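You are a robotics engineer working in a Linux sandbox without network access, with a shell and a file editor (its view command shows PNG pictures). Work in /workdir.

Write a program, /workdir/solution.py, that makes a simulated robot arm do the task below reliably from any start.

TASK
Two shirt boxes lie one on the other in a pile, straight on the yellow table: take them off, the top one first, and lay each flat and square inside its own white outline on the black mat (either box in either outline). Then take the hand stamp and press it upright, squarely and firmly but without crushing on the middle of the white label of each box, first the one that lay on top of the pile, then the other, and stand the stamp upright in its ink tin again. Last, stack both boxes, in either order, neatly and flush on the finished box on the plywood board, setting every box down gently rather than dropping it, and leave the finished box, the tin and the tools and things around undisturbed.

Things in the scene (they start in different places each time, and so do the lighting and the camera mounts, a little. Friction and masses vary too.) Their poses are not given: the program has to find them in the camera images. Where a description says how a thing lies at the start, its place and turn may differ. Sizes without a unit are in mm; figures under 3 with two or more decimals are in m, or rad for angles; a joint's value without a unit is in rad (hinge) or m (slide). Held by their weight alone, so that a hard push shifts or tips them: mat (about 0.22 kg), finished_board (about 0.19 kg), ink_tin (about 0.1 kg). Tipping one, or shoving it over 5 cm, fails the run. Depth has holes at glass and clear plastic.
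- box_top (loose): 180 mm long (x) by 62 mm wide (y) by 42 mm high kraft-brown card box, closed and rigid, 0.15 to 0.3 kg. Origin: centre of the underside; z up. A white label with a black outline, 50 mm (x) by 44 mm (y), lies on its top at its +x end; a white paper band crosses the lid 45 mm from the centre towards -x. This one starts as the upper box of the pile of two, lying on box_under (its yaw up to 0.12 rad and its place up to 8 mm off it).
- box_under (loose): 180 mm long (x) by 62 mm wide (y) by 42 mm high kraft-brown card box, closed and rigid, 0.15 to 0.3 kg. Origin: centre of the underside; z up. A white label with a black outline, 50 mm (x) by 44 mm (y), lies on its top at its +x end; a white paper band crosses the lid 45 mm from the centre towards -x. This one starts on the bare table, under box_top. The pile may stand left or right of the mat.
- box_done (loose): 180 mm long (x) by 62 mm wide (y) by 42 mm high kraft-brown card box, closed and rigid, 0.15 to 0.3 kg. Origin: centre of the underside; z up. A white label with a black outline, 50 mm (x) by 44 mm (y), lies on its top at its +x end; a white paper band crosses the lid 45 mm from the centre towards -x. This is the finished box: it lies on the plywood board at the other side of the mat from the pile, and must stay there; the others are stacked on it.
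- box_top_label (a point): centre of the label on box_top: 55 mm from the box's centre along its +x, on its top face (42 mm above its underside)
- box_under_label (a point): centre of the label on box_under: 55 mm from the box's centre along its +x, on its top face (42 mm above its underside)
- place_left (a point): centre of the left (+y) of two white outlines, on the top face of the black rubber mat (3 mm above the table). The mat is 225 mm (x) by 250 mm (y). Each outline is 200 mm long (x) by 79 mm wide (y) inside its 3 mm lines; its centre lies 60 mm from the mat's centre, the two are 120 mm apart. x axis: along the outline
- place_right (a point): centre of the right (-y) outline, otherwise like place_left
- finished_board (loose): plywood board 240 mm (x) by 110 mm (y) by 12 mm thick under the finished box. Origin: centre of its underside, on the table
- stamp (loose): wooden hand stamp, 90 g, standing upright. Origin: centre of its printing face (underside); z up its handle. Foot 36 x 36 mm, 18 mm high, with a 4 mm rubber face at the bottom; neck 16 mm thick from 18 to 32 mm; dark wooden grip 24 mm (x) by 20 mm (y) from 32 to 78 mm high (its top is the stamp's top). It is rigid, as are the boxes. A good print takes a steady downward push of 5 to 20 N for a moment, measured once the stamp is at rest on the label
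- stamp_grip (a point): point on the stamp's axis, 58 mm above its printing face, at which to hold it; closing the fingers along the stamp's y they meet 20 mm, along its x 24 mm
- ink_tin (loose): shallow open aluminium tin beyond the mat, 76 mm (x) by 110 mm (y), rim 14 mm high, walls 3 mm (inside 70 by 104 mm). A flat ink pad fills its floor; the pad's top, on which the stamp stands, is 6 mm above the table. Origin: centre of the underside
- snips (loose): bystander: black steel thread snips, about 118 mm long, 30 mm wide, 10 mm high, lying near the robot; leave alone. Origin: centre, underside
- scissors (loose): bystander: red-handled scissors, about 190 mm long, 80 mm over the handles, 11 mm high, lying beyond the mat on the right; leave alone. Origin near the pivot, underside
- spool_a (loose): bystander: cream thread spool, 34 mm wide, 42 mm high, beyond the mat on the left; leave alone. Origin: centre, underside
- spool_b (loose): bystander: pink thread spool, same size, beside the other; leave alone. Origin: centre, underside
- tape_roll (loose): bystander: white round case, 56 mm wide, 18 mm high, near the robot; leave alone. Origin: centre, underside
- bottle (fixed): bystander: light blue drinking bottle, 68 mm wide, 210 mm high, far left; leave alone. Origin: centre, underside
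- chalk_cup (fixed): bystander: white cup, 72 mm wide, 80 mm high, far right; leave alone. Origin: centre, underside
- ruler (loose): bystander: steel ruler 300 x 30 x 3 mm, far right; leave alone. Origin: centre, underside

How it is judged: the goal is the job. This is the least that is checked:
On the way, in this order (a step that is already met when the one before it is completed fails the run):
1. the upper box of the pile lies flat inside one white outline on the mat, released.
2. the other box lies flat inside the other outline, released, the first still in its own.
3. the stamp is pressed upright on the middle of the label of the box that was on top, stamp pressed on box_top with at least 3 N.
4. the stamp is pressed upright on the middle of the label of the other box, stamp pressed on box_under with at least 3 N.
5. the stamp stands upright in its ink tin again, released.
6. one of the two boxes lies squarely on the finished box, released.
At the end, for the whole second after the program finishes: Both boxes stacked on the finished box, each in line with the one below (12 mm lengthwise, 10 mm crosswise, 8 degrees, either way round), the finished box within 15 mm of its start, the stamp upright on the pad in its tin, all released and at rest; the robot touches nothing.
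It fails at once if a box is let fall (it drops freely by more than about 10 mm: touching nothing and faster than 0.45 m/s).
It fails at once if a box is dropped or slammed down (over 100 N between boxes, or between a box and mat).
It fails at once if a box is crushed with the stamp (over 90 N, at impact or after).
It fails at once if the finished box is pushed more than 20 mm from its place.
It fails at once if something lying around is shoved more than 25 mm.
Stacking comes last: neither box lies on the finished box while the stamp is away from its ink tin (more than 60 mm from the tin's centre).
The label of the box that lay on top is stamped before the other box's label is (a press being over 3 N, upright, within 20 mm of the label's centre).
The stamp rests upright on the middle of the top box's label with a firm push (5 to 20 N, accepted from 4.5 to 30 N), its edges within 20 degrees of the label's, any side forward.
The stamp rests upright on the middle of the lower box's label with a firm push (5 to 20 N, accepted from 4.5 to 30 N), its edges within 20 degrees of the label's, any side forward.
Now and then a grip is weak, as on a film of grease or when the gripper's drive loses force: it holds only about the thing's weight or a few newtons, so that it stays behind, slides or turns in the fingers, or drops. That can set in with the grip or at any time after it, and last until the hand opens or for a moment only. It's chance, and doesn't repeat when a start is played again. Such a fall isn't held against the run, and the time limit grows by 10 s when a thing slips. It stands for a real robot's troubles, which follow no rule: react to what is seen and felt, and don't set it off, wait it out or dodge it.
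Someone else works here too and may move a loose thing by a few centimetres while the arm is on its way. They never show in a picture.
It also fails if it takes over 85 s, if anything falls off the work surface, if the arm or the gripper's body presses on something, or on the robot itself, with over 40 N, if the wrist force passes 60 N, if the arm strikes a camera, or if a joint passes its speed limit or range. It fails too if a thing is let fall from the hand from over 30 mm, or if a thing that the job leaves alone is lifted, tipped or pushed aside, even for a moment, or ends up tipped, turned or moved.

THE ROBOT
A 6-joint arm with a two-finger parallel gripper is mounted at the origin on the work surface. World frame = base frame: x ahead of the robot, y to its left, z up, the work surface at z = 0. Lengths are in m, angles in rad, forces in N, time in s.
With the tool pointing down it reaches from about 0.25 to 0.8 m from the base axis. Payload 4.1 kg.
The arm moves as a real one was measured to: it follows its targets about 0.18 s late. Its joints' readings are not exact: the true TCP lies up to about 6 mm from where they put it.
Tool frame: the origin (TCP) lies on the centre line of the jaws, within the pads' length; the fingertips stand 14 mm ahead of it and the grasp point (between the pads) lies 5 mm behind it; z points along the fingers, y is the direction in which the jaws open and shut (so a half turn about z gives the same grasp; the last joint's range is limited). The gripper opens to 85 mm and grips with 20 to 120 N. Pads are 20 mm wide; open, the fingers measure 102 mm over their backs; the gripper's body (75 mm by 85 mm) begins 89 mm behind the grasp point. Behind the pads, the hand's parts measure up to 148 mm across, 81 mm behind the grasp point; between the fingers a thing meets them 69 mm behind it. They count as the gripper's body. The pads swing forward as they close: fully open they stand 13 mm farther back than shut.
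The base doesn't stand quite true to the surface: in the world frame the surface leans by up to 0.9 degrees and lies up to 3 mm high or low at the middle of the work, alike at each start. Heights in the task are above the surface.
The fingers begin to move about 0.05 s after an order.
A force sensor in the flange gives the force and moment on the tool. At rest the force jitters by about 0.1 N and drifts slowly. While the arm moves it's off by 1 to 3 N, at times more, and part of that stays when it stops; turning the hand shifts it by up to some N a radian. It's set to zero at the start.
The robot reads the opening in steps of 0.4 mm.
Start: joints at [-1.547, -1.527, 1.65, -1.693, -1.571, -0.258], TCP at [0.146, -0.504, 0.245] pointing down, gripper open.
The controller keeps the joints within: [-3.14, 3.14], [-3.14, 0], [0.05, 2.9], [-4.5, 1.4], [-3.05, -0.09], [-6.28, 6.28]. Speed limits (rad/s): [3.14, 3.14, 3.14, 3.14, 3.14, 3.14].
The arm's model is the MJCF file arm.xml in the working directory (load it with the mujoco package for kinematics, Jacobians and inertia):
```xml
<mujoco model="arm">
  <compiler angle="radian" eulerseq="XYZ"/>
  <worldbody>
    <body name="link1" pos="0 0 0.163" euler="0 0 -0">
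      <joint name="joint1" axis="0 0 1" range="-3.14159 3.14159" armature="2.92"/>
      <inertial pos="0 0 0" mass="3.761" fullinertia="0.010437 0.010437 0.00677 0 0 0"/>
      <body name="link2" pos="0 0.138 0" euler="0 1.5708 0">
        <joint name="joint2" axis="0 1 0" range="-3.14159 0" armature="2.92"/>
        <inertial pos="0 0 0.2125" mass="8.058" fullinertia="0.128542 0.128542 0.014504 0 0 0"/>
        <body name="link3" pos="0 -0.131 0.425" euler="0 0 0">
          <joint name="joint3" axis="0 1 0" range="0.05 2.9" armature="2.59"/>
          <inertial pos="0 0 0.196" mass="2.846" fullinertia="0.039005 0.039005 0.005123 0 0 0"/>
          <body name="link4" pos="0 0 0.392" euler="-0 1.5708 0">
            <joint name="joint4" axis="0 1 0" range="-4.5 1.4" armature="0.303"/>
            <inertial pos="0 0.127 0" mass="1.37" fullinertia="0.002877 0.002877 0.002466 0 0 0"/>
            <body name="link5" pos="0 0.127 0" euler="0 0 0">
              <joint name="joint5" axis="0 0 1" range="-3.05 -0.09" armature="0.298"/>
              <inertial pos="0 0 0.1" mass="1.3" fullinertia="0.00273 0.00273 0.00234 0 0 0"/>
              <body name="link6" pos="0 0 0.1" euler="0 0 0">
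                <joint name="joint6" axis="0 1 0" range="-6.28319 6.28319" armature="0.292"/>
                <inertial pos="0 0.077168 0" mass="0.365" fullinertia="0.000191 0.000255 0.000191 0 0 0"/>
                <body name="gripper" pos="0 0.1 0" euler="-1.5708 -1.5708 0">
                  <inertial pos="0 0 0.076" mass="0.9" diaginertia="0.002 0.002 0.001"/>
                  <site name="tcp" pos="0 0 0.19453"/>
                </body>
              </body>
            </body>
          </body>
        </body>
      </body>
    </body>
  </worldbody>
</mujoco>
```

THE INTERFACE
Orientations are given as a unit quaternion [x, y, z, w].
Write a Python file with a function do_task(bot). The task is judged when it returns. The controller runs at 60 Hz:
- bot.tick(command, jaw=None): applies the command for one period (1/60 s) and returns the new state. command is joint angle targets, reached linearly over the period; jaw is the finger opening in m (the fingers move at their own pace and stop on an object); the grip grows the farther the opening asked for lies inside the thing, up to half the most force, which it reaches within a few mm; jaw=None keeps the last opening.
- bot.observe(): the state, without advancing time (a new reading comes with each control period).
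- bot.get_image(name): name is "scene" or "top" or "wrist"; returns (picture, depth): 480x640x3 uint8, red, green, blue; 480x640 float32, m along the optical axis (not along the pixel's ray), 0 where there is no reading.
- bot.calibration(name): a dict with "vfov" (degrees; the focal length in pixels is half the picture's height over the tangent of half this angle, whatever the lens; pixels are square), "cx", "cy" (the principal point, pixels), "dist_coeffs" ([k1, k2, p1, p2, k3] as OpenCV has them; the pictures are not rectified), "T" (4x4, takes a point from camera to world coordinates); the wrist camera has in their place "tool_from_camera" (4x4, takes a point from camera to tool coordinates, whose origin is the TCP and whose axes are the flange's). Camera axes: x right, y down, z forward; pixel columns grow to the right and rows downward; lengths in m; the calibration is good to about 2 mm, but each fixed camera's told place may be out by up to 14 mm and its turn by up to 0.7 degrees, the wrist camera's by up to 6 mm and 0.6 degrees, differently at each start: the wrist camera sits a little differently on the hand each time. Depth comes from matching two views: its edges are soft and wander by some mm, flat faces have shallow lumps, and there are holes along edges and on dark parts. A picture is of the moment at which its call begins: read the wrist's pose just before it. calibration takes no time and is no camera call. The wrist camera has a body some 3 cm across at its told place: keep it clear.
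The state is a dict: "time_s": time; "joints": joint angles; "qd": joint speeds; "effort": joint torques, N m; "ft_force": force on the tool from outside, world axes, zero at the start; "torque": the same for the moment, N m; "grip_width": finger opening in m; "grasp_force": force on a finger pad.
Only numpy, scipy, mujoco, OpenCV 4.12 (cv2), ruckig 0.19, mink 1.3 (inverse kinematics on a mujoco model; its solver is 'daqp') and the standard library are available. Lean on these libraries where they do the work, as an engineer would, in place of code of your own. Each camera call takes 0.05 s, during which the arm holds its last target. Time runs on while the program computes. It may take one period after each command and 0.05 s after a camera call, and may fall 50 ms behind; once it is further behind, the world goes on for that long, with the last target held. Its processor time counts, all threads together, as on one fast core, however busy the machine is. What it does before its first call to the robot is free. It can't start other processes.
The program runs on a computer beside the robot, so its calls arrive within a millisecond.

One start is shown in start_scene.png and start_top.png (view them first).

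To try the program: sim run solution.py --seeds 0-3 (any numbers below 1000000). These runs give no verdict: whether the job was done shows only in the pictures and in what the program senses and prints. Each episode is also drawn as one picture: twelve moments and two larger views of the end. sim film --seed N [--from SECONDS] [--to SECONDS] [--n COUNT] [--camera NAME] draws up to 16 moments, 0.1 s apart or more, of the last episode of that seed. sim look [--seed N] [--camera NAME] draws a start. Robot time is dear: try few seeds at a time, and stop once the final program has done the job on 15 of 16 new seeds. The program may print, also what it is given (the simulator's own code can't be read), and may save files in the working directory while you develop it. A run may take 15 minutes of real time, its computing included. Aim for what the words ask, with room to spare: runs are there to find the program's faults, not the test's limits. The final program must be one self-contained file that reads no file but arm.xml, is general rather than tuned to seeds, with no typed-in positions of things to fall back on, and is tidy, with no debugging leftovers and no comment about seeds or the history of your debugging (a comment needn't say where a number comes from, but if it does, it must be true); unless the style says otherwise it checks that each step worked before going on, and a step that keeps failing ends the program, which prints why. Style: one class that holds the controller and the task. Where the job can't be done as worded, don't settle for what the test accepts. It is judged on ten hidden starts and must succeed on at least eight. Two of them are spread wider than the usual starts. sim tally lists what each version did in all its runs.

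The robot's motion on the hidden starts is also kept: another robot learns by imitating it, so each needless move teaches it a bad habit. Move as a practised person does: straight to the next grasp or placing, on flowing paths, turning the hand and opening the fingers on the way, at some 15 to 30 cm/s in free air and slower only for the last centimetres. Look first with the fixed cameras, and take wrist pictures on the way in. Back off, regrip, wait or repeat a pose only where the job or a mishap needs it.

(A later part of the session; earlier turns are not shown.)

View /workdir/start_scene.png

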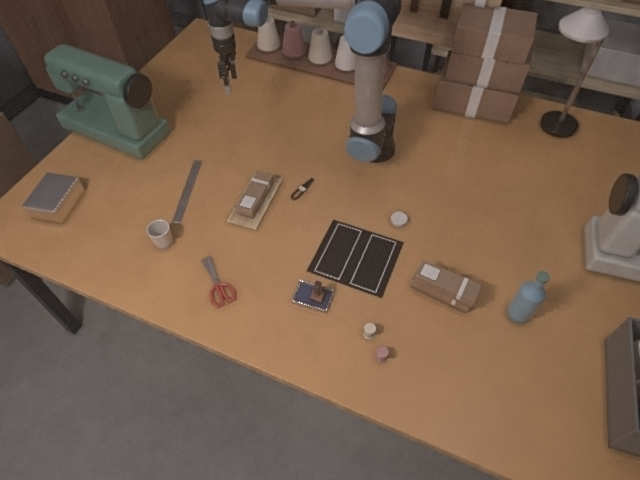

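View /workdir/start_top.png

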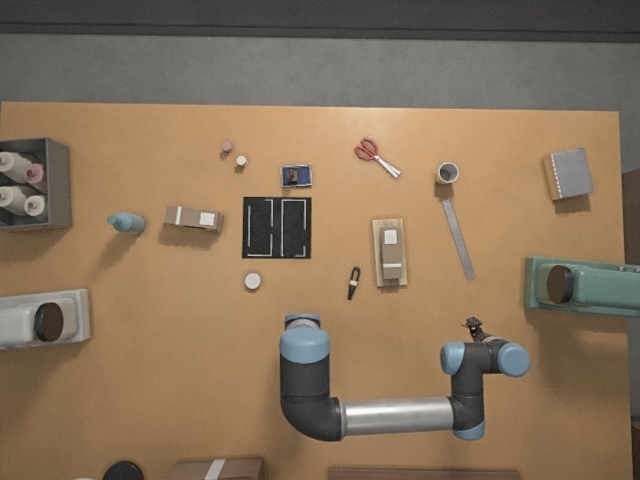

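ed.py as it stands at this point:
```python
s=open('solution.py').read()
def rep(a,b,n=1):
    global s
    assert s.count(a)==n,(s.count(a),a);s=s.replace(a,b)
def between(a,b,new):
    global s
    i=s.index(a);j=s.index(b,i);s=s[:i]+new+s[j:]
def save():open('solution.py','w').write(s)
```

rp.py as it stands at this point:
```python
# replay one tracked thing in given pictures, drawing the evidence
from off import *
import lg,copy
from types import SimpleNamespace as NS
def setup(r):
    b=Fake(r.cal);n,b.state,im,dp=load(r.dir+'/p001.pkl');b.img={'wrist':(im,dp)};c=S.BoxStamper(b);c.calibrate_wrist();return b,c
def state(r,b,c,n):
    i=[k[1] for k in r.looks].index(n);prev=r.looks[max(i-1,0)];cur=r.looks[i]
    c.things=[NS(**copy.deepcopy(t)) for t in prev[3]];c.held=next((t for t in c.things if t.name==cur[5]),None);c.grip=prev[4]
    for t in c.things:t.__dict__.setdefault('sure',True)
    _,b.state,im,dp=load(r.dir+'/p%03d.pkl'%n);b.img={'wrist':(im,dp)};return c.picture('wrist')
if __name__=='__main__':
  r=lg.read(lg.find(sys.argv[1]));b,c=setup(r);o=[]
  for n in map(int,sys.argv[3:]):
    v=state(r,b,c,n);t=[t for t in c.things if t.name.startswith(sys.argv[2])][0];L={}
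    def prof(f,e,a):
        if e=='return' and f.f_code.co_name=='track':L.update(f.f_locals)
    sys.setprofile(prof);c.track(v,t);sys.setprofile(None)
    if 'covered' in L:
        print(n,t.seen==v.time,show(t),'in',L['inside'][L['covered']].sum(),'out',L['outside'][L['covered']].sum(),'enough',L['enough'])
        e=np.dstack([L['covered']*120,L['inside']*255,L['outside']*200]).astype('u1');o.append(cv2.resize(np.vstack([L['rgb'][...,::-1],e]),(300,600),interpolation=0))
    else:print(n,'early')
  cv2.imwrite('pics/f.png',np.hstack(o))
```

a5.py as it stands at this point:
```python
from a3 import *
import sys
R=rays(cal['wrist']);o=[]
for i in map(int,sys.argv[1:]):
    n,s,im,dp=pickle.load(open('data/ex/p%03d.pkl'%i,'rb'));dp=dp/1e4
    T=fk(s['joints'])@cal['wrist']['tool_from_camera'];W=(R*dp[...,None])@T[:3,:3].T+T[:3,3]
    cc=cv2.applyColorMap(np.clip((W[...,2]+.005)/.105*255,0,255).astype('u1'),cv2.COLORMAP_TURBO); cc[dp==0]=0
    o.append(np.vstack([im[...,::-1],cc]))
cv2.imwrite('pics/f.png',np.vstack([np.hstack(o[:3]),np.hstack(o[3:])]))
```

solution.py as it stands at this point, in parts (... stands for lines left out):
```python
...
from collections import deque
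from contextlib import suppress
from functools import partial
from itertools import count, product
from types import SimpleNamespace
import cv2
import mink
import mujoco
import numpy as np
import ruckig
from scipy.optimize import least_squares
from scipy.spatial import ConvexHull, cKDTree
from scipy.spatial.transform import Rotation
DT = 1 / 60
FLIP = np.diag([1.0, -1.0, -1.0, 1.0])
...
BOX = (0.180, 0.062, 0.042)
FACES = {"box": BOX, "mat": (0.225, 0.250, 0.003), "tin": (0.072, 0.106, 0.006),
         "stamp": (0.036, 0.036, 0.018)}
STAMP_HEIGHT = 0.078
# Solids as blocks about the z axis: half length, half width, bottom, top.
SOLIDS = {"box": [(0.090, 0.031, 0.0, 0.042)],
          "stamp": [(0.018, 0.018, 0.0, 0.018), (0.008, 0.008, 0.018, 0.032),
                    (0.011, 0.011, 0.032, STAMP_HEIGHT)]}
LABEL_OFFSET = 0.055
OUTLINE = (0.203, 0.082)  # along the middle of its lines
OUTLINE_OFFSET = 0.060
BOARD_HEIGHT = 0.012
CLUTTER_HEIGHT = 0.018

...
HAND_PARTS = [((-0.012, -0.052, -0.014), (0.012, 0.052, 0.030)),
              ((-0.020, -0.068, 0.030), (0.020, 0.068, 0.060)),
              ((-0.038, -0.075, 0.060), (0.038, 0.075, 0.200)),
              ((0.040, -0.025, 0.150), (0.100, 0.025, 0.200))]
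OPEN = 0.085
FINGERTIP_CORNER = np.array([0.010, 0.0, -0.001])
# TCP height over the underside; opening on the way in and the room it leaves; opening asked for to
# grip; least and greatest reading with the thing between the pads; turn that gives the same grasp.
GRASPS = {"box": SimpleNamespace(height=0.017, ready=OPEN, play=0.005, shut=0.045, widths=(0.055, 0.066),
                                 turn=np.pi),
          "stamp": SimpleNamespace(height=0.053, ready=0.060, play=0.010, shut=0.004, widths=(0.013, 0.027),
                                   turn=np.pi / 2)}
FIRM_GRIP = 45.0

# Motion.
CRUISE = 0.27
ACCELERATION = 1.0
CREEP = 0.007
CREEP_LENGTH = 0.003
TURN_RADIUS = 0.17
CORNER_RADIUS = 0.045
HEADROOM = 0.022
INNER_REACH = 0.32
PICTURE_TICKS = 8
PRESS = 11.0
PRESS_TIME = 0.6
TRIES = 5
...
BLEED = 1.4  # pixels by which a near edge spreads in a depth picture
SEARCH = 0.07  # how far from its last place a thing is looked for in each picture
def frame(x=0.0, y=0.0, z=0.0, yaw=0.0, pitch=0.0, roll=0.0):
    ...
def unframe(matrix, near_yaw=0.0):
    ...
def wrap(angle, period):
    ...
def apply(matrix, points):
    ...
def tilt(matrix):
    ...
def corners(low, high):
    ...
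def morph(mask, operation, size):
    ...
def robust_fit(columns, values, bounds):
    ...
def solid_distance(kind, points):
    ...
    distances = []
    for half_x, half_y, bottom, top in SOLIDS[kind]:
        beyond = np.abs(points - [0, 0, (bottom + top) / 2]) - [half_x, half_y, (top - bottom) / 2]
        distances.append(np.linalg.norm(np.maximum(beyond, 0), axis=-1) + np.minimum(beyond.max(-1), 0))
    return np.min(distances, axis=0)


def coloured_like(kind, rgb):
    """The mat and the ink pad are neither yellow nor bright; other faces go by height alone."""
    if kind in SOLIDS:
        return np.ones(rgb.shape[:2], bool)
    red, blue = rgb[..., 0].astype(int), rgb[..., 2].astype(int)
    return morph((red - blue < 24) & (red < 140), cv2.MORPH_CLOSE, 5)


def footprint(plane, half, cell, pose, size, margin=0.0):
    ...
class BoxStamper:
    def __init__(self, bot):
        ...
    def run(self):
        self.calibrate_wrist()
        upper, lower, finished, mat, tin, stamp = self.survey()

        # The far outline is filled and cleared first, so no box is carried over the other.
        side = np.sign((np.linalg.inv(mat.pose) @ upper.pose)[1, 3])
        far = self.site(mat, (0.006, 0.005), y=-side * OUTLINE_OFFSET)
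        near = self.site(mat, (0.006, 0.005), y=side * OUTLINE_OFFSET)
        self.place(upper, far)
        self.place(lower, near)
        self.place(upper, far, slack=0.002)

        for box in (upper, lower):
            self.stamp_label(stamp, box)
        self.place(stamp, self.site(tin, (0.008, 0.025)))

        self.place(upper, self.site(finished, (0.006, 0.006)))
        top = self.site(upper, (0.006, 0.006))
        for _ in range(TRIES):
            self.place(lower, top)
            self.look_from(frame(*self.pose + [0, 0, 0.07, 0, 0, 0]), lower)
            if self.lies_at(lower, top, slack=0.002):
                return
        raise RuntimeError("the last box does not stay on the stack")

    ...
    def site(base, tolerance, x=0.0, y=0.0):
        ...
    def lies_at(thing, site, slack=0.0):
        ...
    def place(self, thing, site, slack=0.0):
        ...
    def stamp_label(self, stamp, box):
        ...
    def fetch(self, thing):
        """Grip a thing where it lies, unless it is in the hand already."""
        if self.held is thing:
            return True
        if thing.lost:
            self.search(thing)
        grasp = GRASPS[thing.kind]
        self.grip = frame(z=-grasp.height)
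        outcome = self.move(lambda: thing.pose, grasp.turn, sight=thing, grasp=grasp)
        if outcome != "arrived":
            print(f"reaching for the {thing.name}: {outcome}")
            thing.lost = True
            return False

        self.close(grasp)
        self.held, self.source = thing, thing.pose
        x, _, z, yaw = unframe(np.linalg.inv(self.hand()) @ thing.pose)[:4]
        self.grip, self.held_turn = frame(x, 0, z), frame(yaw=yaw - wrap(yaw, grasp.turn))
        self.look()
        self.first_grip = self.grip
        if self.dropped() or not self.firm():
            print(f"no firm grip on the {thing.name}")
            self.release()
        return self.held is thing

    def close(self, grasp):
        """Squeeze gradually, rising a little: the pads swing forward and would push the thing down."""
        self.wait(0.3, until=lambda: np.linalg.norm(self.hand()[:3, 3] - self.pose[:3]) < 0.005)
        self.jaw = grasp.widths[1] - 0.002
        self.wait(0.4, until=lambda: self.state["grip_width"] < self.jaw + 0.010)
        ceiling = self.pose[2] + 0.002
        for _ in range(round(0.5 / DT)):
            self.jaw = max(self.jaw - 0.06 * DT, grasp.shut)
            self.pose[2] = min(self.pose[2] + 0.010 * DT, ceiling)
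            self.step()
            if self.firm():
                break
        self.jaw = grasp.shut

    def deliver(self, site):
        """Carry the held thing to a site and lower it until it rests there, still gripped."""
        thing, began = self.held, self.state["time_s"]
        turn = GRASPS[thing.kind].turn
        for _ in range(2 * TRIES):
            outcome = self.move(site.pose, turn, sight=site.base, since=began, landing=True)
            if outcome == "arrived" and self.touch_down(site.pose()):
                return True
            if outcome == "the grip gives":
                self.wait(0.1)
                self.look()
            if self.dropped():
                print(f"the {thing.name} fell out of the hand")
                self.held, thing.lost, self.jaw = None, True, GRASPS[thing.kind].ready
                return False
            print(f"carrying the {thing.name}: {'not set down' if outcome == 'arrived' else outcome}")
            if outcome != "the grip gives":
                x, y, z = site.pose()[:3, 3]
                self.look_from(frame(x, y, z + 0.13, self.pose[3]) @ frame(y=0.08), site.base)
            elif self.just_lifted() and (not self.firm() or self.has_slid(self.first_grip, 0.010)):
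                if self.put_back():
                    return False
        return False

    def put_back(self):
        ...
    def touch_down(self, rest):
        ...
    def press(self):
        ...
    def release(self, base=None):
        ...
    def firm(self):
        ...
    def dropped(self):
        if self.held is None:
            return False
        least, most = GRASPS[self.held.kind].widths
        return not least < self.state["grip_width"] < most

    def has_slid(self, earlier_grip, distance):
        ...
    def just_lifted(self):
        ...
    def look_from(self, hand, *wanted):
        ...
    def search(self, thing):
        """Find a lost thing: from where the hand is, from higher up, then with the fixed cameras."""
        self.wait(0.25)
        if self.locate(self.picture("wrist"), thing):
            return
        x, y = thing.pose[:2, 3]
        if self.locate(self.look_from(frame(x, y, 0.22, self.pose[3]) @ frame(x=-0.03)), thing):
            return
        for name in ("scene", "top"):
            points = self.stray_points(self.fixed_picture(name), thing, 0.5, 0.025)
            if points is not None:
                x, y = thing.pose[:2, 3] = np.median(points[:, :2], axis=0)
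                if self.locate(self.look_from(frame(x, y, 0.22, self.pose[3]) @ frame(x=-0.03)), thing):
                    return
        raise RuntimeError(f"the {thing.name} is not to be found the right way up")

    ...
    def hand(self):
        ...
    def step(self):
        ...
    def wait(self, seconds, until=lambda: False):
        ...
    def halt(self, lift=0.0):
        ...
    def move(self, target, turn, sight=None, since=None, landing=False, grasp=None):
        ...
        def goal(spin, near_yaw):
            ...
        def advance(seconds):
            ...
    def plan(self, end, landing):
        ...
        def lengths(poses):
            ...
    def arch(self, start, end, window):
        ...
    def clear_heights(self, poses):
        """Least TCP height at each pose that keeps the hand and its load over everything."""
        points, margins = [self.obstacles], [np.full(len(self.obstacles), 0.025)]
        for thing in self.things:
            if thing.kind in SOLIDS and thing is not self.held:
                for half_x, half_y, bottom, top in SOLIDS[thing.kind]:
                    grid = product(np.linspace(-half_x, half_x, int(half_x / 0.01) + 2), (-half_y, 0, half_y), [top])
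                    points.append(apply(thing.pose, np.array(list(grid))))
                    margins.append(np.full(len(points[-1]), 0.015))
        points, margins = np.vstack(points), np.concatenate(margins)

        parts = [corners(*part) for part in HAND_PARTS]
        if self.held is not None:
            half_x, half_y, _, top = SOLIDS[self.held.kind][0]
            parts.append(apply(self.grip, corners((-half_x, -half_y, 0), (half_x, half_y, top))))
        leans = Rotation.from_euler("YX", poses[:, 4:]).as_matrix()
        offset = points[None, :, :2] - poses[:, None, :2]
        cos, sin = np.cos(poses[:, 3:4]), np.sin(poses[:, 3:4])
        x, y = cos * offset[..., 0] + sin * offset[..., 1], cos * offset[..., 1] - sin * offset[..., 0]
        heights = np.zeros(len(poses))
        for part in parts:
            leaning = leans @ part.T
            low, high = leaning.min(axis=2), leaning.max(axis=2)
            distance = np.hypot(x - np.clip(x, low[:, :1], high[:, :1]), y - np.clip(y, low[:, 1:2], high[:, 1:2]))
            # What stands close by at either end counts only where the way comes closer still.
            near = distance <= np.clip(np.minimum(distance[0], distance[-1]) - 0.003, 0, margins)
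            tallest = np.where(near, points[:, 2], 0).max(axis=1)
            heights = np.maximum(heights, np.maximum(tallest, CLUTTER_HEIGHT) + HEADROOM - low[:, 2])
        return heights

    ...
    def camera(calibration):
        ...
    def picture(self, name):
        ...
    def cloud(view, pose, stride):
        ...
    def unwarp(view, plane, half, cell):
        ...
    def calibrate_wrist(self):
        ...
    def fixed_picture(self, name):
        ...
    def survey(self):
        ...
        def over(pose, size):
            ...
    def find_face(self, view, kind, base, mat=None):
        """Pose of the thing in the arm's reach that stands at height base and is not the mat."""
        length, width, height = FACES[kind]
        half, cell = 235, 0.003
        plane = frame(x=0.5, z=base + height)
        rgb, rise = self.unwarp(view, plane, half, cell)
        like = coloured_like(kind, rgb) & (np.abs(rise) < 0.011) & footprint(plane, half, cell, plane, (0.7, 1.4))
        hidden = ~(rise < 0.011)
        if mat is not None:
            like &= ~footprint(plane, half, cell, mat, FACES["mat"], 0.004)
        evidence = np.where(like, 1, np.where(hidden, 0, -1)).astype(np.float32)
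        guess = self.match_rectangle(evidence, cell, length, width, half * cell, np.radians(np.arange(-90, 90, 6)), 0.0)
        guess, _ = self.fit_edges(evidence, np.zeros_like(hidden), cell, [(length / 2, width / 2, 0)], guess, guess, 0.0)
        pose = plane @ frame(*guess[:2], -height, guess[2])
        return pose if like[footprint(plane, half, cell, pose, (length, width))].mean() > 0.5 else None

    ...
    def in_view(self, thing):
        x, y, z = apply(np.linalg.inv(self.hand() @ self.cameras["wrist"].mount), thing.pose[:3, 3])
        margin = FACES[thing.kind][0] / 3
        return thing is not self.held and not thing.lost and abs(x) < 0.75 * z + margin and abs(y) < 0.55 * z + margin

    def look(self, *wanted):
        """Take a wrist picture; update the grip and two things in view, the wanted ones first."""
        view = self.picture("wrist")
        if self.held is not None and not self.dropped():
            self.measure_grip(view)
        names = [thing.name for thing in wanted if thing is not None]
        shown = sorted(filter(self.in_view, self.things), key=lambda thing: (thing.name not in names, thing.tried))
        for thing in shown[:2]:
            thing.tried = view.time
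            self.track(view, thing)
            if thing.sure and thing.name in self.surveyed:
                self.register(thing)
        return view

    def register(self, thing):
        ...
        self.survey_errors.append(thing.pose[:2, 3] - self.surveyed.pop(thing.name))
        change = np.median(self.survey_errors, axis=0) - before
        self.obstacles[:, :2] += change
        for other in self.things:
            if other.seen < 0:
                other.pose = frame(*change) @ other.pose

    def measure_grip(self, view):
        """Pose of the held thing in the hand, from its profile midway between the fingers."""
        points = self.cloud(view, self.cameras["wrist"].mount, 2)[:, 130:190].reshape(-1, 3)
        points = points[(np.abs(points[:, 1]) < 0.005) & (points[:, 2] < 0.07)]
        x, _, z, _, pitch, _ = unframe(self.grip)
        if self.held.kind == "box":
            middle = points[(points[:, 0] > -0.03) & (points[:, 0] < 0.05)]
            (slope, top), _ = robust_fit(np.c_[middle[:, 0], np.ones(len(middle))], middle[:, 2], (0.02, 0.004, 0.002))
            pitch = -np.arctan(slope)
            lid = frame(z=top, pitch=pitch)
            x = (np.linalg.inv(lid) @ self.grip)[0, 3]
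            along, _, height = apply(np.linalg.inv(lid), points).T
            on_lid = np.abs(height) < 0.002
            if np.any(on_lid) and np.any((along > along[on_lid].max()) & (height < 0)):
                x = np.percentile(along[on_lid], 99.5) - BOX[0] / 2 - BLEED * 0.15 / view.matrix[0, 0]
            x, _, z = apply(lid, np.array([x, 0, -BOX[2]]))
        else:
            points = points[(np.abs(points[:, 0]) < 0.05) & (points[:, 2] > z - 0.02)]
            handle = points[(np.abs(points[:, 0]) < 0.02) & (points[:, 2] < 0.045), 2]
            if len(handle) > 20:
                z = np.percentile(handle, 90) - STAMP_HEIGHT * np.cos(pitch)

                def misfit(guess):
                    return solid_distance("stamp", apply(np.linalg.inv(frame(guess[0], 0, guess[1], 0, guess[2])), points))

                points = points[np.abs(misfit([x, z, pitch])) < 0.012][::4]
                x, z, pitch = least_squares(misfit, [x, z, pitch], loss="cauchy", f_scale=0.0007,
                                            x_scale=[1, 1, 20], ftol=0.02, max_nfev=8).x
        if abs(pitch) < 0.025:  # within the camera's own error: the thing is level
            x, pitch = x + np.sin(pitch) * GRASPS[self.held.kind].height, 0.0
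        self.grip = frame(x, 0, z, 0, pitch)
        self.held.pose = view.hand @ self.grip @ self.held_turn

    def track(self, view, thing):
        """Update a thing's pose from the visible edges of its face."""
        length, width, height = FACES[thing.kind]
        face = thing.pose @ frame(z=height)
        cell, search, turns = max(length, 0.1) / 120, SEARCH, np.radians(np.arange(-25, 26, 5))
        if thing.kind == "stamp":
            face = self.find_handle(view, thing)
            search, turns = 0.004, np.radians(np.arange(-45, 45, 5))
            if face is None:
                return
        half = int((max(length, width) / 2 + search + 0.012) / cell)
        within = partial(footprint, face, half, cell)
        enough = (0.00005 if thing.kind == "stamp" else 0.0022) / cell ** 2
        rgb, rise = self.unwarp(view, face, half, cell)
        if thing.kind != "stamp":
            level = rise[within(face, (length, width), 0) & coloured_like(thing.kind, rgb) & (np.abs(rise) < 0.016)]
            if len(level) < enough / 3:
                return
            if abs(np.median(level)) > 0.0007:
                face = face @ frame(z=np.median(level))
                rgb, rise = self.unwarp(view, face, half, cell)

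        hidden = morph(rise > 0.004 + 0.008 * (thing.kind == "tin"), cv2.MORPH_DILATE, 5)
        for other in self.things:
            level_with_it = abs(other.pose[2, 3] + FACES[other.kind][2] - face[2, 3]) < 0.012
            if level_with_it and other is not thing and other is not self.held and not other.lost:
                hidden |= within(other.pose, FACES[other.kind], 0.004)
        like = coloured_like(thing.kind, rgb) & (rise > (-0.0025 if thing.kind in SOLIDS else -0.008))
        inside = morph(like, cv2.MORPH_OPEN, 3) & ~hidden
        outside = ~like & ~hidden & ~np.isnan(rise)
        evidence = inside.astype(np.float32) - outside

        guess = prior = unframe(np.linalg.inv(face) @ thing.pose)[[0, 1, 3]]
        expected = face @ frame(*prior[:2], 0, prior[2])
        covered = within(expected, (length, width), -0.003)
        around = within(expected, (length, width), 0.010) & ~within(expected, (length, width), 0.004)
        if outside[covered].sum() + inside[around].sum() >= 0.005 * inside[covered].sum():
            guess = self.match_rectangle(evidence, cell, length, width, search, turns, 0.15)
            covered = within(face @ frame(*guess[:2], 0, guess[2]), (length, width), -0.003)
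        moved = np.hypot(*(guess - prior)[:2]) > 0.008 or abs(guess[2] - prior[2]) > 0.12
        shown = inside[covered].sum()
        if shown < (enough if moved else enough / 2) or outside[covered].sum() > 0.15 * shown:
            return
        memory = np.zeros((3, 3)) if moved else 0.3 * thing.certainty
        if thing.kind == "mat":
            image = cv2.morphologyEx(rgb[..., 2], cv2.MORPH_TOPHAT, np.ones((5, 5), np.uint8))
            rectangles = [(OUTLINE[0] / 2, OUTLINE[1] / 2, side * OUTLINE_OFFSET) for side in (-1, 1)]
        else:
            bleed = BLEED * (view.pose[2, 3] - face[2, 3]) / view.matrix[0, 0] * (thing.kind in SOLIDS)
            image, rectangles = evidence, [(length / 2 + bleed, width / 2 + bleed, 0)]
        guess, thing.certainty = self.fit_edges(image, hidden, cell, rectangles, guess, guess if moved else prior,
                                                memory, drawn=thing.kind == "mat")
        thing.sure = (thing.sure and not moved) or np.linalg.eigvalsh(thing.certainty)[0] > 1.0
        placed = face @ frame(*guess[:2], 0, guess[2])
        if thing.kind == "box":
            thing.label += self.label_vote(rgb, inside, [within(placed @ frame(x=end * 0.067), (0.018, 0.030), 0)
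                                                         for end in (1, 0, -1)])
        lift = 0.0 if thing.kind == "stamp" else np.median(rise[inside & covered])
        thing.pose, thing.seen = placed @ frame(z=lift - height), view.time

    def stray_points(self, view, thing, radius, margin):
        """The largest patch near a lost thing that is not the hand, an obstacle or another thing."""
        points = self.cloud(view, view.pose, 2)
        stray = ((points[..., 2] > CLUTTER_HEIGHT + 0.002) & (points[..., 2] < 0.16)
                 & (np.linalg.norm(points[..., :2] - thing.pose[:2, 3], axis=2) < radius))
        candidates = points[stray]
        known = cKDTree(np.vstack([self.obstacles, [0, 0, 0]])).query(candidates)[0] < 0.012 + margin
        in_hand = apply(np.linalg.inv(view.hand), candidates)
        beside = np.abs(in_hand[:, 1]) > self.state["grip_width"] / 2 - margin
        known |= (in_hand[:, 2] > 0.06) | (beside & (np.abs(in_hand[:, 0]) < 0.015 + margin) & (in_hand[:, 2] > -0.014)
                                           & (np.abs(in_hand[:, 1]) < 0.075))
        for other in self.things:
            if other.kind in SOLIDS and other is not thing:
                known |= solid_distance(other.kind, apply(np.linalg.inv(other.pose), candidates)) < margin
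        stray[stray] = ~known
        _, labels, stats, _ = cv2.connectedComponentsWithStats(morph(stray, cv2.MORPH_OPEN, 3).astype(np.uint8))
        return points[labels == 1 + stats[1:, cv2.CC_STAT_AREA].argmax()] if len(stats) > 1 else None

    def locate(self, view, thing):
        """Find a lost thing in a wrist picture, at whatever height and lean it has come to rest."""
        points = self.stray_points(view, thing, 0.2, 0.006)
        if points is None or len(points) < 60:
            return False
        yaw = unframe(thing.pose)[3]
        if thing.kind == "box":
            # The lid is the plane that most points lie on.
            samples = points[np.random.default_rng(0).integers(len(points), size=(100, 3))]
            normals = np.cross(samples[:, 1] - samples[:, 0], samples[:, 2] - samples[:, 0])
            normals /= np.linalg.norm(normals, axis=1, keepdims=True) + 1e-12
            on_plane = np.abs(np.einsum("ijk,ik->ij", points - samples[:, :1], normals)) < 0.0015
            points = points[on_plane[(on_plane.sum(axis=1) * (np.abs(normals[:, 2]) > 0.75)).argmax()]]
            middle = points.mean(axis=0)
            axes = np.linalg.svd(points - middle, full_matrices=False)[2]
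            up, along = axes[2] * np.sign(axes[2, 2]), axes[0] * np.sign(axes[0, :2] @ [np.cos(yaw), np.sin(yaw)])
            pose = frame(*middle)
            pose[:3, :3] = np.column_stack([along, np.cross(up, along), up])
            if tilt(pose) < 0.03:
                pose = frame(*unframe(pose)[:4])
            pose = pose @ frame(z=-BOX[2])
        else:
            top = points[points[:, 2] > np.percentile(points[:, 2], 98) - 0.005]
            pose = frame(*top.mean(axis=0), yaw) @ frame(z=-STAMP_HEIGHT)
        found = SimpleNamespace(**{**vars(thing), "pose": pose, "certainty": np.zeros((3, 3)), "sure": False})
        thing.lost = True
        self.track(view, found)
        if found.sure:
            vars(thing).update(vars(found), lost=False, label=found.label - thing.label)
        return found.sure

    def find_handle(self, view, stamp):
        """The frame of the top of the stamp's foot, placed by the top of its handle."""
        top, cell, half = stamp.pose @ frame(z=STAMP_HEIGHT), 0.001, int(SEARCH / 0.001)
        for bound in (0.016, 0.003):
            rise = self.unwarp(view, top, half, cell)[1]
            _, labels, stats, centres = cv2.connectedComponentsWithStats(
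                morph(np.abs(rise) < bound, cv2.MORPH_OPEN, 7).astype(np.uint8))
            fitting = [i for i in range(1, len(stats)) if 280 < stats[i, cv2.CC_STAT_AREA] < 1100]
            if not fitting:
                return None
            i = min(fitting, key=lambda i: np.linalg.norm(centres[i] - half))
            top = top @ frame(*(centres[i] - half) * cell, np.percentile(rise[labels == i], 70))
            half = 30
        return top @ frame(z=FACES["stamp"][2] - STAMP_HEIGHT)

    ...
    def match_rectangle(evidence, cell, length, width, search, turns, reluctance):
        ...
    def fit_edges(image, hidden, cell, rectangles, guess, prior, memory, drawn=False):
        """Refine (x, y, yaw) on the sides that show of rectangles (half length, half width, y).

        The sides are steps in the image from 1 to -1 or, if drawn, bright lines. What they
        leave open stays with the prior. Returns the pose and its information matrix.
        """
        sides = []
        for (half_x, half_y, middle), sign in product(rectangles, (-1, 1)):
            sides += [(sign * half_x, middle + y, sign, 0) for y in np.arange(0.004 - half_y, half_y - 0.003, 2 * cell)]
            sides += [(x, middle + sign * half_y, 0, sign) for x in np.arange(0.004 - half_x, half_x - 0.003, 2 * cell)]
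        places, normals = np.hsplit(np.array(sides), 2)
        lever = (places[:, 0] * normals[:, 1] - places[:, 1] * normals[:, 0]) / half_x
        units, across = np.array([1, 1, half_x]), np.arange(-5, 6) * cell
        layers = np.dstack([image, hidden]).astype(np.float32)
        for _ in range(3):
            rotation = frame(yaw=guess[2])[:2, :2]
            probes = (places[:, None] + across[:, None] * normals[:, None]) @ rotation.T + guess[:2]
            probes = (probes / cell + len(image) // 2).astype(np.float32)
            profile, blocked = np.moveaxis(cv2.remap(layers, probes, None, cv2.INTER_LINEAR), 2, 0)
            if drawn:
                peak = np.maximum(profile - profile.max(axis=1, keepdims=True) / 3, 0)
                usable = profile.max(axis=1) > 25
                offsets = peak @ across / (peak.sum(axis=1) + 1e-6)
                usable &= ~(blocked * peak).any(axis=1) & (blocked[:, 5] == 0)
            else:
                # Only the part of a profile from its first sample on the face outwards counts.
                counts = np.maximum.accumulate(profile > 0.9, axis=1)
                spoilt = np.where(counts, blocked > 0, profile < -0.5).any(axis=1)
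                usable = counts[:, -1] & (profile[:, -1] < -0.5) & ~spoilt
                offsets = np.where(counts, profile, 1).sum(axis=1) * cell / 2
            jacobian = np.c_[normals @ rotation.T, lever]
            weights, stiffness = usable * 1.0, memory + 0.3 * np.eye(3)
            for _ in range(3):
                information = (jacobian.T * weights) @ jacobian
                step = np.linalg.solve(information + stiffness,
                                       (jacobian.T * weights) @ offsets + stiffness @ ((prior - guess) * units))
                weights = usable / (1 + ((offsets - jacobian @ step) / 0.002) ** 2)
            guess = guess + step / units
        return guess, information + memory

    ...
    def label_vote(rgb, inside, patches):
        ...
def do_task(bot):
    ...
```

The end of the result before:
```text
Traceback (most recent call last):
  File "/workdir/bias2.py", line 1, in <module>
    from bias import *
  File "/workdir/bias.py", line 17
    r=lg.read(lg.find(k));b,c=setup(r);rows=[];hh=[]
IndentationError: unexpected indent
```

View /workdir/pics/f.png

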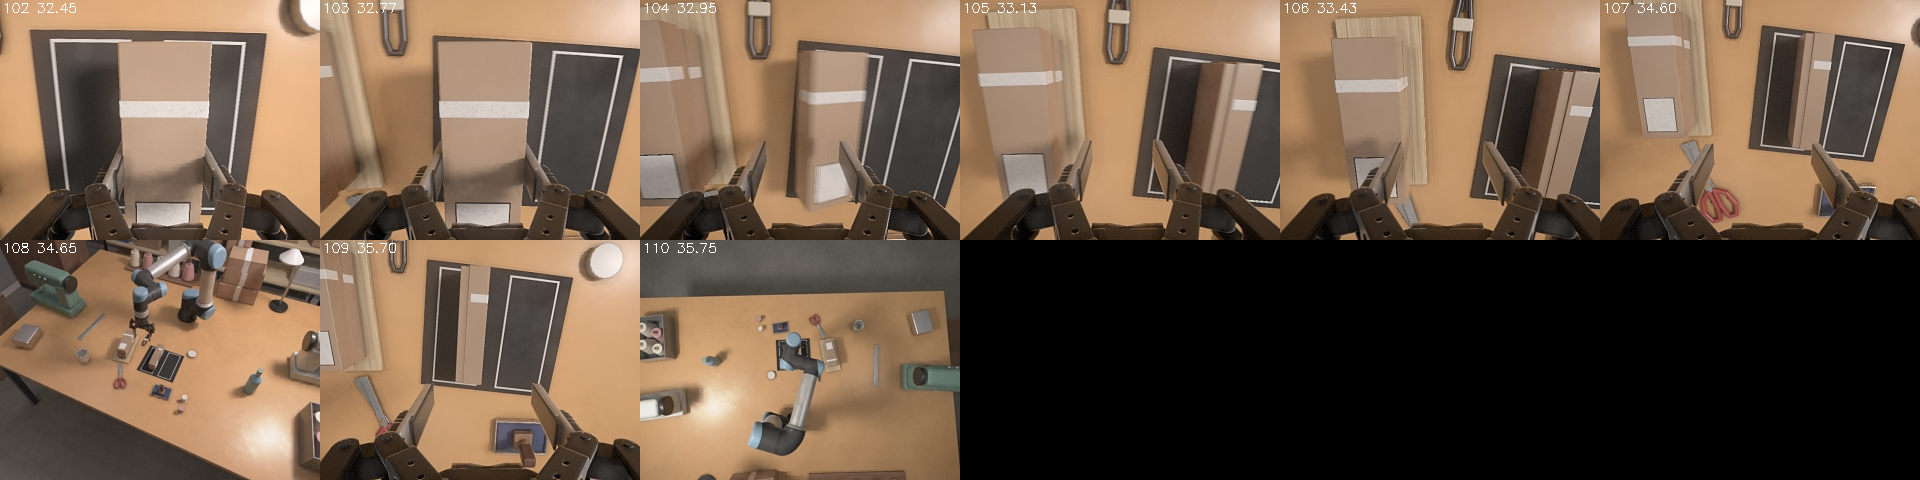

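```bash
cd /workdir; sed -i '/^if __name__/,$d' bias.py; python bias2.py 17657 17660 17663 17661 11205 11208 11209 2>&1 | grep -v -i warn
```

```text
+x -2 -0.6 4 -1.04 sd 0.52
+x -0.6 -0.3 20 -1.48 sd 0.50
+x -0.3 -0.1 31 -0.87 sd 0.64
+x -0.1 0 90 -0.50 sd 0.35
+x 0 0.1 19 -0.00 sd 0.54
+x 0.1 0.2 47 0.16 sd 0.28
+x 0.2 0.3 6 1.38 sd 0.97
+x 0.3 0.45 5 1.55 sd 0.64
+x 0.45 2 2 2.06 sd 0.71
-x -2 -0.6 13 -0.99 sd 0.62
-x -0.6 -0.3 7 -1.40 sd 1.15
-x -0.3 -0.1 2 -1.04 sd 0.42
-x -0.1 0 9 0.02 sd 0.36
-x 0 0.1 1 0.30 sd 0.00
-x 0.45 2 1 3.91 sd 0.00
y -2 -0.6 50 -1.64 sd 0.42
y -0.6 -0.3 55 -1.68 sd 0.63
y -0.3 -0.1 222 -0.85 sd 0.31
y -0.1 0 32 -0.48 sd 0.40
y 0 0.1 15 0.09 sd 0.64
y 0.1 0.2 11 0.27 sd 0.62
y 0.2 0.3 21 1.03 sd 0.81
y 0.3 0.45 60 0.92 sd 0.39
y 0.45 2 6 2.07 sd 0.88
```

```bash
cd /workdir; python - <<'E'
from ed import *
# --- unbiased edges
rep('''def coloured_like(''','''def edge_error(slant):
    """How far out a lid's edge shows in the depth picture, seen at a slant (over 0: from outside)."""
    return np.clip(0.0035 * slant - 0.0003, -0.0016, 0.003)


def coloured_like(''')
rep('''rectangles = [(OUTLINE[0] / 2, OUTLINE[1] / 2, side * OUTLINE_OFFSET) for side in (-1, 1)]''',
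'''rectangles = [(np.array(OUTLINE) * [[-0.5], [0.5]] + [0, side * OUTLINE_OFFSET]) for side in (-1, 1)]''')
between("            bleed = BLEED * (view.pose","        guess, thing.certainty =",'''            camera = (np.linalg.inv(face @ frame(*guess[:2], 0, guess[2])) @ view.pose)[:3, 3]
            sides, halves = np.array([[-1], [1]]), np.array([length, width]) / 2
            errors = edge_error((sides * camera[:2] - halves) / camera[2]) * (thing.kind in SOLIDS)
            image, rectangles = evidence, [sides * (halves + errors)]
''')
rep("cell, [(length / 2, width / 2, 0)], guess, guess, 0.0)","cell, [outline], guess, guess, 0.0)")
rep("        guess, _ = self.fit_edges(evidence","        outline = np.array([length, width]) * [[-0.5], [0.5]]\n        guess, _ = self.fit_edges(evidence")
rep("(half length, half width, y).","(low corner, high corner).")
between("        for (half_x, half_y, middle), sign in","        layers = ",'''        for (x0, y0), (x1, y1) in rectangles:
            for y in np.arange(y0 + 0.004, y1 - 0.003, 2 * cell):
                sides += [(x0, y, -1, 0), (x1, y, 1, 0)]
            for x in np.arange(x0 + 0.004, x1 - 0.003, 2 * cell):
                sides += [(x, y0, 0, -1), (x, y1, 0, 1)]
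        places, normals = np.hsplit(np.array(sides), 2)
        radius = places[:, 0].max()
        lever = (places[:, 0] * normals[:, 1] - places[:, 1] * normals[:, 0]) / radius
        units, across = np.array([1, 1, radius]), np.arange(-5, 6) * cell
''')
rep("(0.011, 0.011, 0.032, STAMP_HEIGHT)","(0.012, 0.010, 0.032, STAMP_HEIGHT)")
between("    def measure_grip","    def track",'''    def measure_grip(self, view):
        """Pose of the held thing in the hand, from its profile midway between the fingers."""
        mount = self.cameras["wrist"].mount
        points = self.cloud(view, mount, 2)[:, 130:190].reshape(-1, 3)
        points = points[(np.abs(points[:, 1]) < 0.005) & (points[:, 2] < 0.07)]
        x, z, pitch = self.box_in_hand(points, mount) if self.held.kind == "box" else self.stamp_in_hand(points)
        if abs(pitch) < 0.025:  # within the camera's own error: the thing is level
            x, pitch = x + np.sin(pitch) * GRASPS[self.held.kind].height, 0.0
        self.grip = frame(x, 0, z, 0, pitch)
        self.held.pose = view.hand @ self.grip @ self.held_turn

    def box_in_hand(self, points, mount):
        middle = points[(points[:, 0] > -0.03) & (points[:, 0] < 0.05)]
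        if len(middle) < 50:
            return unframe(self.grip)[[0, 2, 4]]
        (slope, top), _ = robust_fit(np.c_[middle[:, 0], np.ones(len(middle))], middle[:, 2], (0.02, 0.004, 0.002))
        lid = frame(z=top, pitch=-np.arctan(slope))
        centre = (np.linalg.inv(lid) @ self.grip)[0, 3]
        along, _, height = apply(np.linalg.inv(lid), points).T
        on_lid = np.abs(height) < 0.0025
        if np.any(on_lid) and np.any((along > along[on_lid].max()) & (height < 0)):
            end = np.percentile(along[on_lid], 99.5)
            centre = end - edge_error((mount[0, 3] - end) / (mount[2, 3] - top)) - BOX[0] / 2
        x, _, z = apply(lid, np.array([centre, 0, -BOX[2]]))
        return x, z, -np.arctan(slope)

    def stamp_in_hand(self, points):
        def misfit(guess):
            pose = frame(guess[0], 0, guess[1], 0, guess[2]) @ self.held_turn
            return solid_distance("stamp", apply(np.linalg.inv(pose), points))

        last = unframe(self.grip)[[0, 2, 4]]
        points = points[(np.abs(points[:, 0]) < 0.06) & (points[:, 2] > -0.1)][::4]
        slides = [last - [0, slide, 0] for slide in np.r_[0, np.arange(-0.012, 0.045, 0.003)]]
        guess = max(slides, key=lambda guess: np.sum(np.abs(misfit(guess)) < 0.002))
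        points = points[np.abs(misfit(guess)) < 0.008]
        if len(points) < 10:
            return last
        return least_squares(misfit, guess, loss="cauchy", f_scale=0.0007, x_scale=[1, 1, 20], ftol=0.02, max_nfev=8).x

''')
# --- handling
between("        grasp = GRASPS[thing.kind]\n        self.grip = frame(z=-grasp.height)","    def close(",'''        if tilt(thing.pose) > FALLEN:
            print(f"the {thing.name} has fallen over")
            (self.stand_up if thing.kind == "stamp" else self.tip_back)(thing)
            return False
        grasp = GRASPS[thing.kind]
        self.grip = frame(z=-grasp.height)
        outcome = self.move(lambda: thing.pose, grasp.turn, sight=thing, grasp=grasp)
        if outcome != "arrived":
            print(f"reaching for the {thing.name}: {outcome}")
            thing.lost = True
            return False
        return self.take(thing)

    def take(self, thing):
        """Close the fingers on a thing. True if it is held firmly."""
        grasp = GRASPS[thing.kind]
        self.close(grasp)
        self.held, self.source = thing, thing.pose
        x, _, z, yaw = unframe(np.linalg.inv(self.hand()) @ thing.pose)[:4]
        self.grip = frame(x, 0, z, 0, unframe(self.grip)[4])
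        if thing.kind == "box":
            self.held_turn = frame(yaw=yaw - wrap(yaw, np.pi))
        else:  # the opening tells which two sides of the handle the fingers have met
            self.held_turn = frame(yaw=np.pi / 2 * (self.state["grip_width"] > 0.020))
        self.look()
        self.first_grip = self.grip
        if self.dropped() or not self.firm():
            print(f"no firm grip on the {thing.name}")
            self.release()
        return self.held is thing

''')
rep("def deliver(self, site):","def deliver(self, site, turn=None):")
rep("        turn = GRASPS[thing.kind].turn\n        for _ in range(2","        turn = turn or GRASPS[thing.kind].turn\n        for _ in range(2")
rep("        return not least < self.state[\"grip_width\"] < most\n","""        top = apply(self.grip, np.array([0, 0, SOLIDS[self.held.kind][-1][3]]))
        return not least < self.state["grip_width"] < most or top[2] < -0.02
""")
rep('''        raise RuntimeError(f"the {thing.name} is not to be found the right way up")
''','''        raise RuntimeError(f"the {thing.name} is not to be found")

    def stand_up(self, stamp):
        """Grip the lying stamp with the hand leaning one way; stand it in its tin leaning the other."""
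        x, y, z = stamp.pose[:3, 2]
        heading = np.arctan2(y, x)
        stamp.pose = frame(*stamp.pose[:3, 3], heading, np.arccos(z))
        hand = frame(*apply(stamp.pose, np.array([0, 0, 0.055])) + [0, 0, 0.005], heading, np.radians(30))
        self.grip, self.jaw = np.linalg.inv(hand) @ stamp.pose, 0.045
        stamp.lost = self.move(lambda: stamp.pose, 2 * np.pi, landing=True) != "arrived"
        if stamp.lost or not self.take(stamp):
            return
        # The hand has to lean towards the base or to the side: the arm cannot reach round beyond the tin.
        x, y, z = self.tin.pose[:3, 3]
        outward = np.arctan2(y, x)
        rest = frame(x, y, z + FACES["tin"][2], outward + np.clip(wrap(heading - outward, 2 * np.pi), -1.2, 1.2))
        if self.deliver(SimpleNamespace(base=None, pose=lambda: rest), 2 * np.pi):
            self.release()
            stamp.lost = False
        elif self.held is stamp:
            raise RuntimeError("could not stand the stamp up")

    def tip_back(self, box):
        """Nudge a box that lies on its side at its upper edge, so that it tips onto its bottom."""
        centre, lidward = apply(box.pose, np.array([0, 0, BOX[2] / 2])), box.pose[:3, 2] * [1, 1, 0]
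        start = frame(*centre + 0.045 * lidward + [0, 0, BOX[1] / 2 + 0.006], np.arctan2(box.pose[1, 0], box.pose[0, 0]))
        self.grip, self.jaw = np.eye(4), 0.0
        if self.move(lambda: start, np.pi) == "arrived":
            for _ in range(round(1.0 / DT)):
                self.pose[:3] -= 0.06 * DT * lidward
                self.step()
            self.wait(0.3)
        self.move(lambda: frame(*self.pose[:2], centre[2] + 0.12, self.pose[3]), 2 * np.pi)
        self.jaw, box.lost = OPEN, True
''')
rep('''        self.move(lambda: frame(*self.pose[:2], centre[2] + 0.12, self.pose[3]), 2 * np.pi)
''','''        above = frame(*self.pose + [0, 0, 0.07, 0, 0, 0])
        self.move(lambda: above, 2 * np.pi)
''')
rep("FIRM_GRIP = 45.0\n","FIRM_GRIP = 45.0\nFALLEN = 0.7  # a thing that leans more has to be righted before it is gripped\n")
rep("upper, lower, finished, mat, tin, stamp = self.survey()","upper, lower, finished, mat, self.tin, stamp = self.survey()")
rep("self.site(tin, ","self.site(self.tin, ")
rep("(-half_y, 0, half_y), [top])","(-half_y, 0, half_y),\n                                   (bottom, top))")
rep("        for thing in shown[:2]:\n","        for thing in shown[:2] if tilt(view.hand) < FALLEN else []:\n")
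rep("return thing is not self.held and not thing.lost and abs(x) < 0.75 * z + margin and abs(y) < 0.55 * z + margin",
"""standing = thing is not self.held and not thing.lost and tilt(thing.pose) < FALLEN
        return standing and abs(x) < 0.75 * z + margin and abs(y) < 0.55 * z + margin""")
rep("stray = ((points[..., 2] > CLUTTER_HEIGHT + 0.002) &","stray = ((points[..., 2] > self.tin.pose[2, 3] + 0.011 + margin) &")
between("        yaw = unframe(thing.pose)[3]\n        if thing.kind == \"box\":","    def find_handle",'''        pose = self.box_from_points(view, points, thing.pose) if thing.kind == "box" else self.stamp_from_points(points)
        if pose is None:
            return False
        if tilt(pose) < (0.03 if thing.kind == "box" else 0.08):
            pose = frame(*unframe(pose)[:4])
        found = SimpleNamespace(**{**vars(thing), "pose": pose, "certainty": np.zeros((3, 3)), "sure": False,
                                   "label": 0.0, "lost": False})
        if tilt(pose) < FALLEN:
            self.track(view, found)
            if not found.sure:
                return False
        vars(thing).update(vars(found))
        return True

    def box_from_points(self, view, points, last):
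        """Rough pose of a box from the upward plane that most of its points lie on."""
        samples = points[np.random.default_rng(0).integers(len(points), size=(100, 3))]
        normals = np.cross(samples[:, 1] - samples[:, 0], samples[:, 2] - samples[:, 0])
        normals /= np.linalg.norm(normals, axis=1, keepdims=True) + 1e-12
        on_plane = np.abs(np.einsum("ijk,ik->ij", points - samples[:, :1], normals)) < 0.0015
        points = points[on_plane[(on_plane.sum(axis=1) * (np.abs(normals[:, 2]) > np.cos(FALLEN))).argmax()]]
        if len(points) < 60:
            return None
        face = frame(*points.mean(axis=0))
        along, _, up = np.linalg.svd(points - face[:3, 3], full_matrices=False)[2]
        along, up = along * np.copysign(1, along @ last[:3, 0]), up * np.sign(up[2])
        face[:3, :3] = np.column_stack([along, np.cross(up, along), up])
        low, high = np.percentile(apply(np.linalg.inv(face), points), [1, 99], axis=0)
        face = face @ frame(*(low + high)[:2] / 2)
        length, width, _ = high - low
        if width > 0.050 or length < 0.160 or face[2, 3] - self.tin.pose[2, 3] < 0.055:
            return face @ frame(z=-BOX[2])
        # It lies on its side. The end of the white band shows on the half that the lid covers.
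        rgb, rise = self.unwarp(view, face, 60, 0.001)
        rows = np.nonzero((np.abs(rise) < 0.002) & (rgb[..., 2] > 0.85 * rgb[..., 0]))[0]
        if len(rows) < 30:
            return None
        return face @ frame(z=-BOX[1] / 2, roll=np.copysign(np.pi / 2, 60 - rows.mean())) @ frame(z=-BOX[2] / 2)

    @staticmethod
    def stamp_from_points(points):
        """Pose of the stamp, standing or lying, that fits its points; None if none does."""
        points = points[::len(points) // 300 + 1]
        middle = points.mean(axis=0)
        x, y, z = np.linalg.svd(points - middle, full_matrices=False)[2][0]
        top = points[points[:, 2] > points[:, 2].max() - 0.006].mean(axis=0)
        starts = [frame(*top, yaw) @ frame(z=-STAMP_HEIGHT) for yaw in (0, 0.8, 1.6, 2.4)]
        starts += [frame(*middle - [0, 0, 0.012], np.arctan2(end * y, end * x), np.arccos(end * z))
                   @ frame(z=-STAMP_HEIGHT / 2, yaw=yaw) for end in (-1, 1) for yaw in (0, np.pi / 2)]

        def fit(start):
            result = least_squares(lambda step: solid_distance("stamp", apply(np.linalg.inv(start @ frame(*step)), points)),
                                   np.zeros(6), loss="cauchy", f_scale=0.002, x_scale=[1, 1, 1, 30, 30, 30], max_nfev=15)
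            return result.cost, np.mean(np.abs(result.fun) < 0.002), start @ frame(*result.x)

        _, share, pose = min(map(fit, starts), key=lambda result: result[0])
        return pose if share > 0.7 else None

''')
rep("if level_with_it and other is not thing and","if level_with_it and other.name != thing.name and")
rep("        self.wait(0.25)\n        if self.locate","        self.wait(0.4)\n        if self.locate")
save()
E
cat > loc.py <<'E'
from rp import *
for k,who,ns in(('11209','lower',(105,106,107,109)),('11207','stamp',(62,63,64,66)),('11208','upper',(18,19,20))):
    r=lg.read(lg.find(k));b,c=setup(r);b.img['top']=load(r.dir+'/p002.pkl')[2:];c.survey();ob=c.obstacles
    for n in ns:
        m=max(l[1] for l in r.looks if l[1]<=n);state(r,b,c,m);c.held=None;c.tin=c.things[4]
        nm,b.state,im,dp=load(r.dir+'/p%03d.pkl'%n);b.img={'wrist':(im,dp)};v=c.picture('wrist')
        t=[t for t in c.things if t.name.startswith(who)][0];t.lost=True;t0=time.process_time();ok=c.locate(v,t)
        print(k,n,ok,'%.2f'%(time.process_time()-t0),t.pose[:3,3]*1e3,'axis',(t.pose[:3,2]*100),'x',t.pose[:3,0]*100)
E
python loc.py; python off.py | tail -22 | cut -c1-170
```

```text
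11209 105 False 0.06 [ 491.1 -116.8    8.4] axis [ -0.   0. 100.] x [99.5 10.2  0. ]
11209 106 False 0.05 [ 491.1 -116.8    8.4] axis [ -0.   0. 100.] x [99.5 10.2  0. ]
11209 107 True 0.03 [481.  -59.5  32.6] axis [-4.9 99.6  7.2] x [99.9  4.9 -0.5]
11209 109 True 0.03 [480.7 -59.   32.5] axis [-5.8 99.6  6.4] x [99.8  5.9 -0.4]
11207 62 True 0.26 [583.5  -1.3  11.6] axis [-43.6   8.2  89.6] x [-88.8  12.3 -44.3]
11207 63 True 0.25 [585.2  -3.1  10. ] axis [52.5 -9.5 84.6] x [ 83.1 -16.1 -53.3]
11207 64 True 0.24 [584.5  -2.7  10.4] axis [53.4 -9.6 84. ] x [ 82.8 -14.2 -54.3]
11207 66 True 0.19 [585.3  -2.3  10.5] axis [ 52.7 -10.8  84.3] x [ 82.5 -17.4 -53.8]
11208 18 True 0.07 [545.6 172.5   6.7] axis [  0.   0. 100.] x [92.9 36.9  0. ]
11208 19 True 0.06 [545.6 172.5   6.7] axis [  0.   0. 100.] x [93.  36.9  0. ]
11208 20 True 0.07 [545.9 172.8   6.6] axis [  0.   0. 100.] x [93.2 36.3  0. ]
38 13ms upper[476.9 97.5 3.2 -4.3° c19] stamp[635.4 75.5 7.2 3.7° c7] 
39 12ms mat[455.6 34.5 -0.8 -4.7° c25] 
40 18ms upper[476.8 97.7 3.2 -4.3° c12] ink t[636.3 70.4 1.0 1.5° c85] 
41 10ms stamp[635.1 75.5 7.1 5.6° c9] 
42 17ms upper[476.7 97.8 3.4 -4.5° c15] mat[455.2 34.2 -0.6 -4.7° c19] 
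43 16ms ink t[635.9 69.7 1.1 1.3° c64] stamp[634.8 75.2 7.3 5.4° c9] 
grip 0.004175110574749549 -0.06612758218789788
44 23ms upper[476.3 97.7 3.7 -4.7° c10] mat[455.1 34.0 -0.4 -4.7° c12] (array([  4.9, -66.3,   0. ]), 'stamp[634.5 74.5 7.1 6.1° c9]')
45 21ms ink t[636.1 69.2 1.1 1.6° c58] (array([  4.8, -66.2,   0. ]), 'stamp[634.1 74.6 76.6 6.1° c9]')
46 34ms upper[476.4 97.6 3.3 -4.3° c23] mat[455.5 34.4 -0.7 -4.7° c18] (array([  4.9, -66.2,   0. ]), 'stamp[632.1 74.8 76.6 5.9° c9]')
47 29ms ink t[636.6 69.1 1.2 1.6° c73] (array([  4.9, -66.2,   0. ]), 'stamp[592.7 80.3 76.8 2.1° c9]')
48 22ms upper[476.7 96.7 3.0 -4.1° c33] mat[455.7 33.5 -0.7 -4.6° c32] (array([  4.8, -66.2,   0. ]), 'stamp[536.0 88.5 77.1 -3.2° c9]')
49 21ms ink t[638.5 68.2 1.4 1.4° c93] (array([  4.8, -66.2,   0. ]), 'stamp[523.3 90.2 76.7 -4.4° c9]')
52 36ms upper[476.9 96.4 3.1 -4.2° c35] mat[455.4 32.9 -0.5 -4.6° c35] (array([  4.9, -66.2,   0. ]), 'stamp[523.2 90.1 56.8 -4.4° c9]')
53 30ms ink t[639.1 68.1 1.4 1.4° c97] (array([  4.9, -66.2,   0. ]), 'stamp[523.4 90.1 45.5 -4.4° c9]')
54 34ms upper[476.9 96.6 3.1 -4.2° c36] mat[455.5 33.0 -0.6 -4.6° c56] (array([  4.8, -66.2,   0. ]), 'stamp[524.0 91.9 84.6 -3.8° c9]')
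55 34ms ink t[637.9 67.5 1.0 1.3° c83] (array([  4.9, -66.2,   0. ]), 'stamp[538.5 125.5 89.4 7.3° c9]')
56 37ms upper[476.0 96.8 3.0 -4.1° c45] mat[455.6 33.3 -0.9 -4.7° c20] (array([  4.8, -66.2,   0. ]), 'stamp[564.0 186.4 96.9 27.1° c9]')
57 58ms finis[606.1 327.9 15.3 -17.3° c16] ink t[637.9 66.2 -0.0 1.4° c44] (array([  4.9, -66.3,   0. ]), 'stamp[590.2 250.1 104.7 47.7° c9]')
58 36ms upper[475.0 96.5 3.0 -4.0° c19] mat[455.3 33.2 0.3 -4.7° c7] (array([  4.8, -66.3,   0. ]), 'stamp[613.0 308.4 111.5 66.3° c9]')
59 35ms finis[605.3 327.7 15.2 -17.5° c10] ink t[635.8 64.0 -0.3 3.1° c19] (array([  4.8, -66.3,   0. ]), 'stamp[619.9 327.1 113.5 72.3° c9]')
[np.float64(7.286522917980555), np.float64(0.9278257577653838), np.float64(0.2620457077282125), 0.0, 0.0, 0.0]
```

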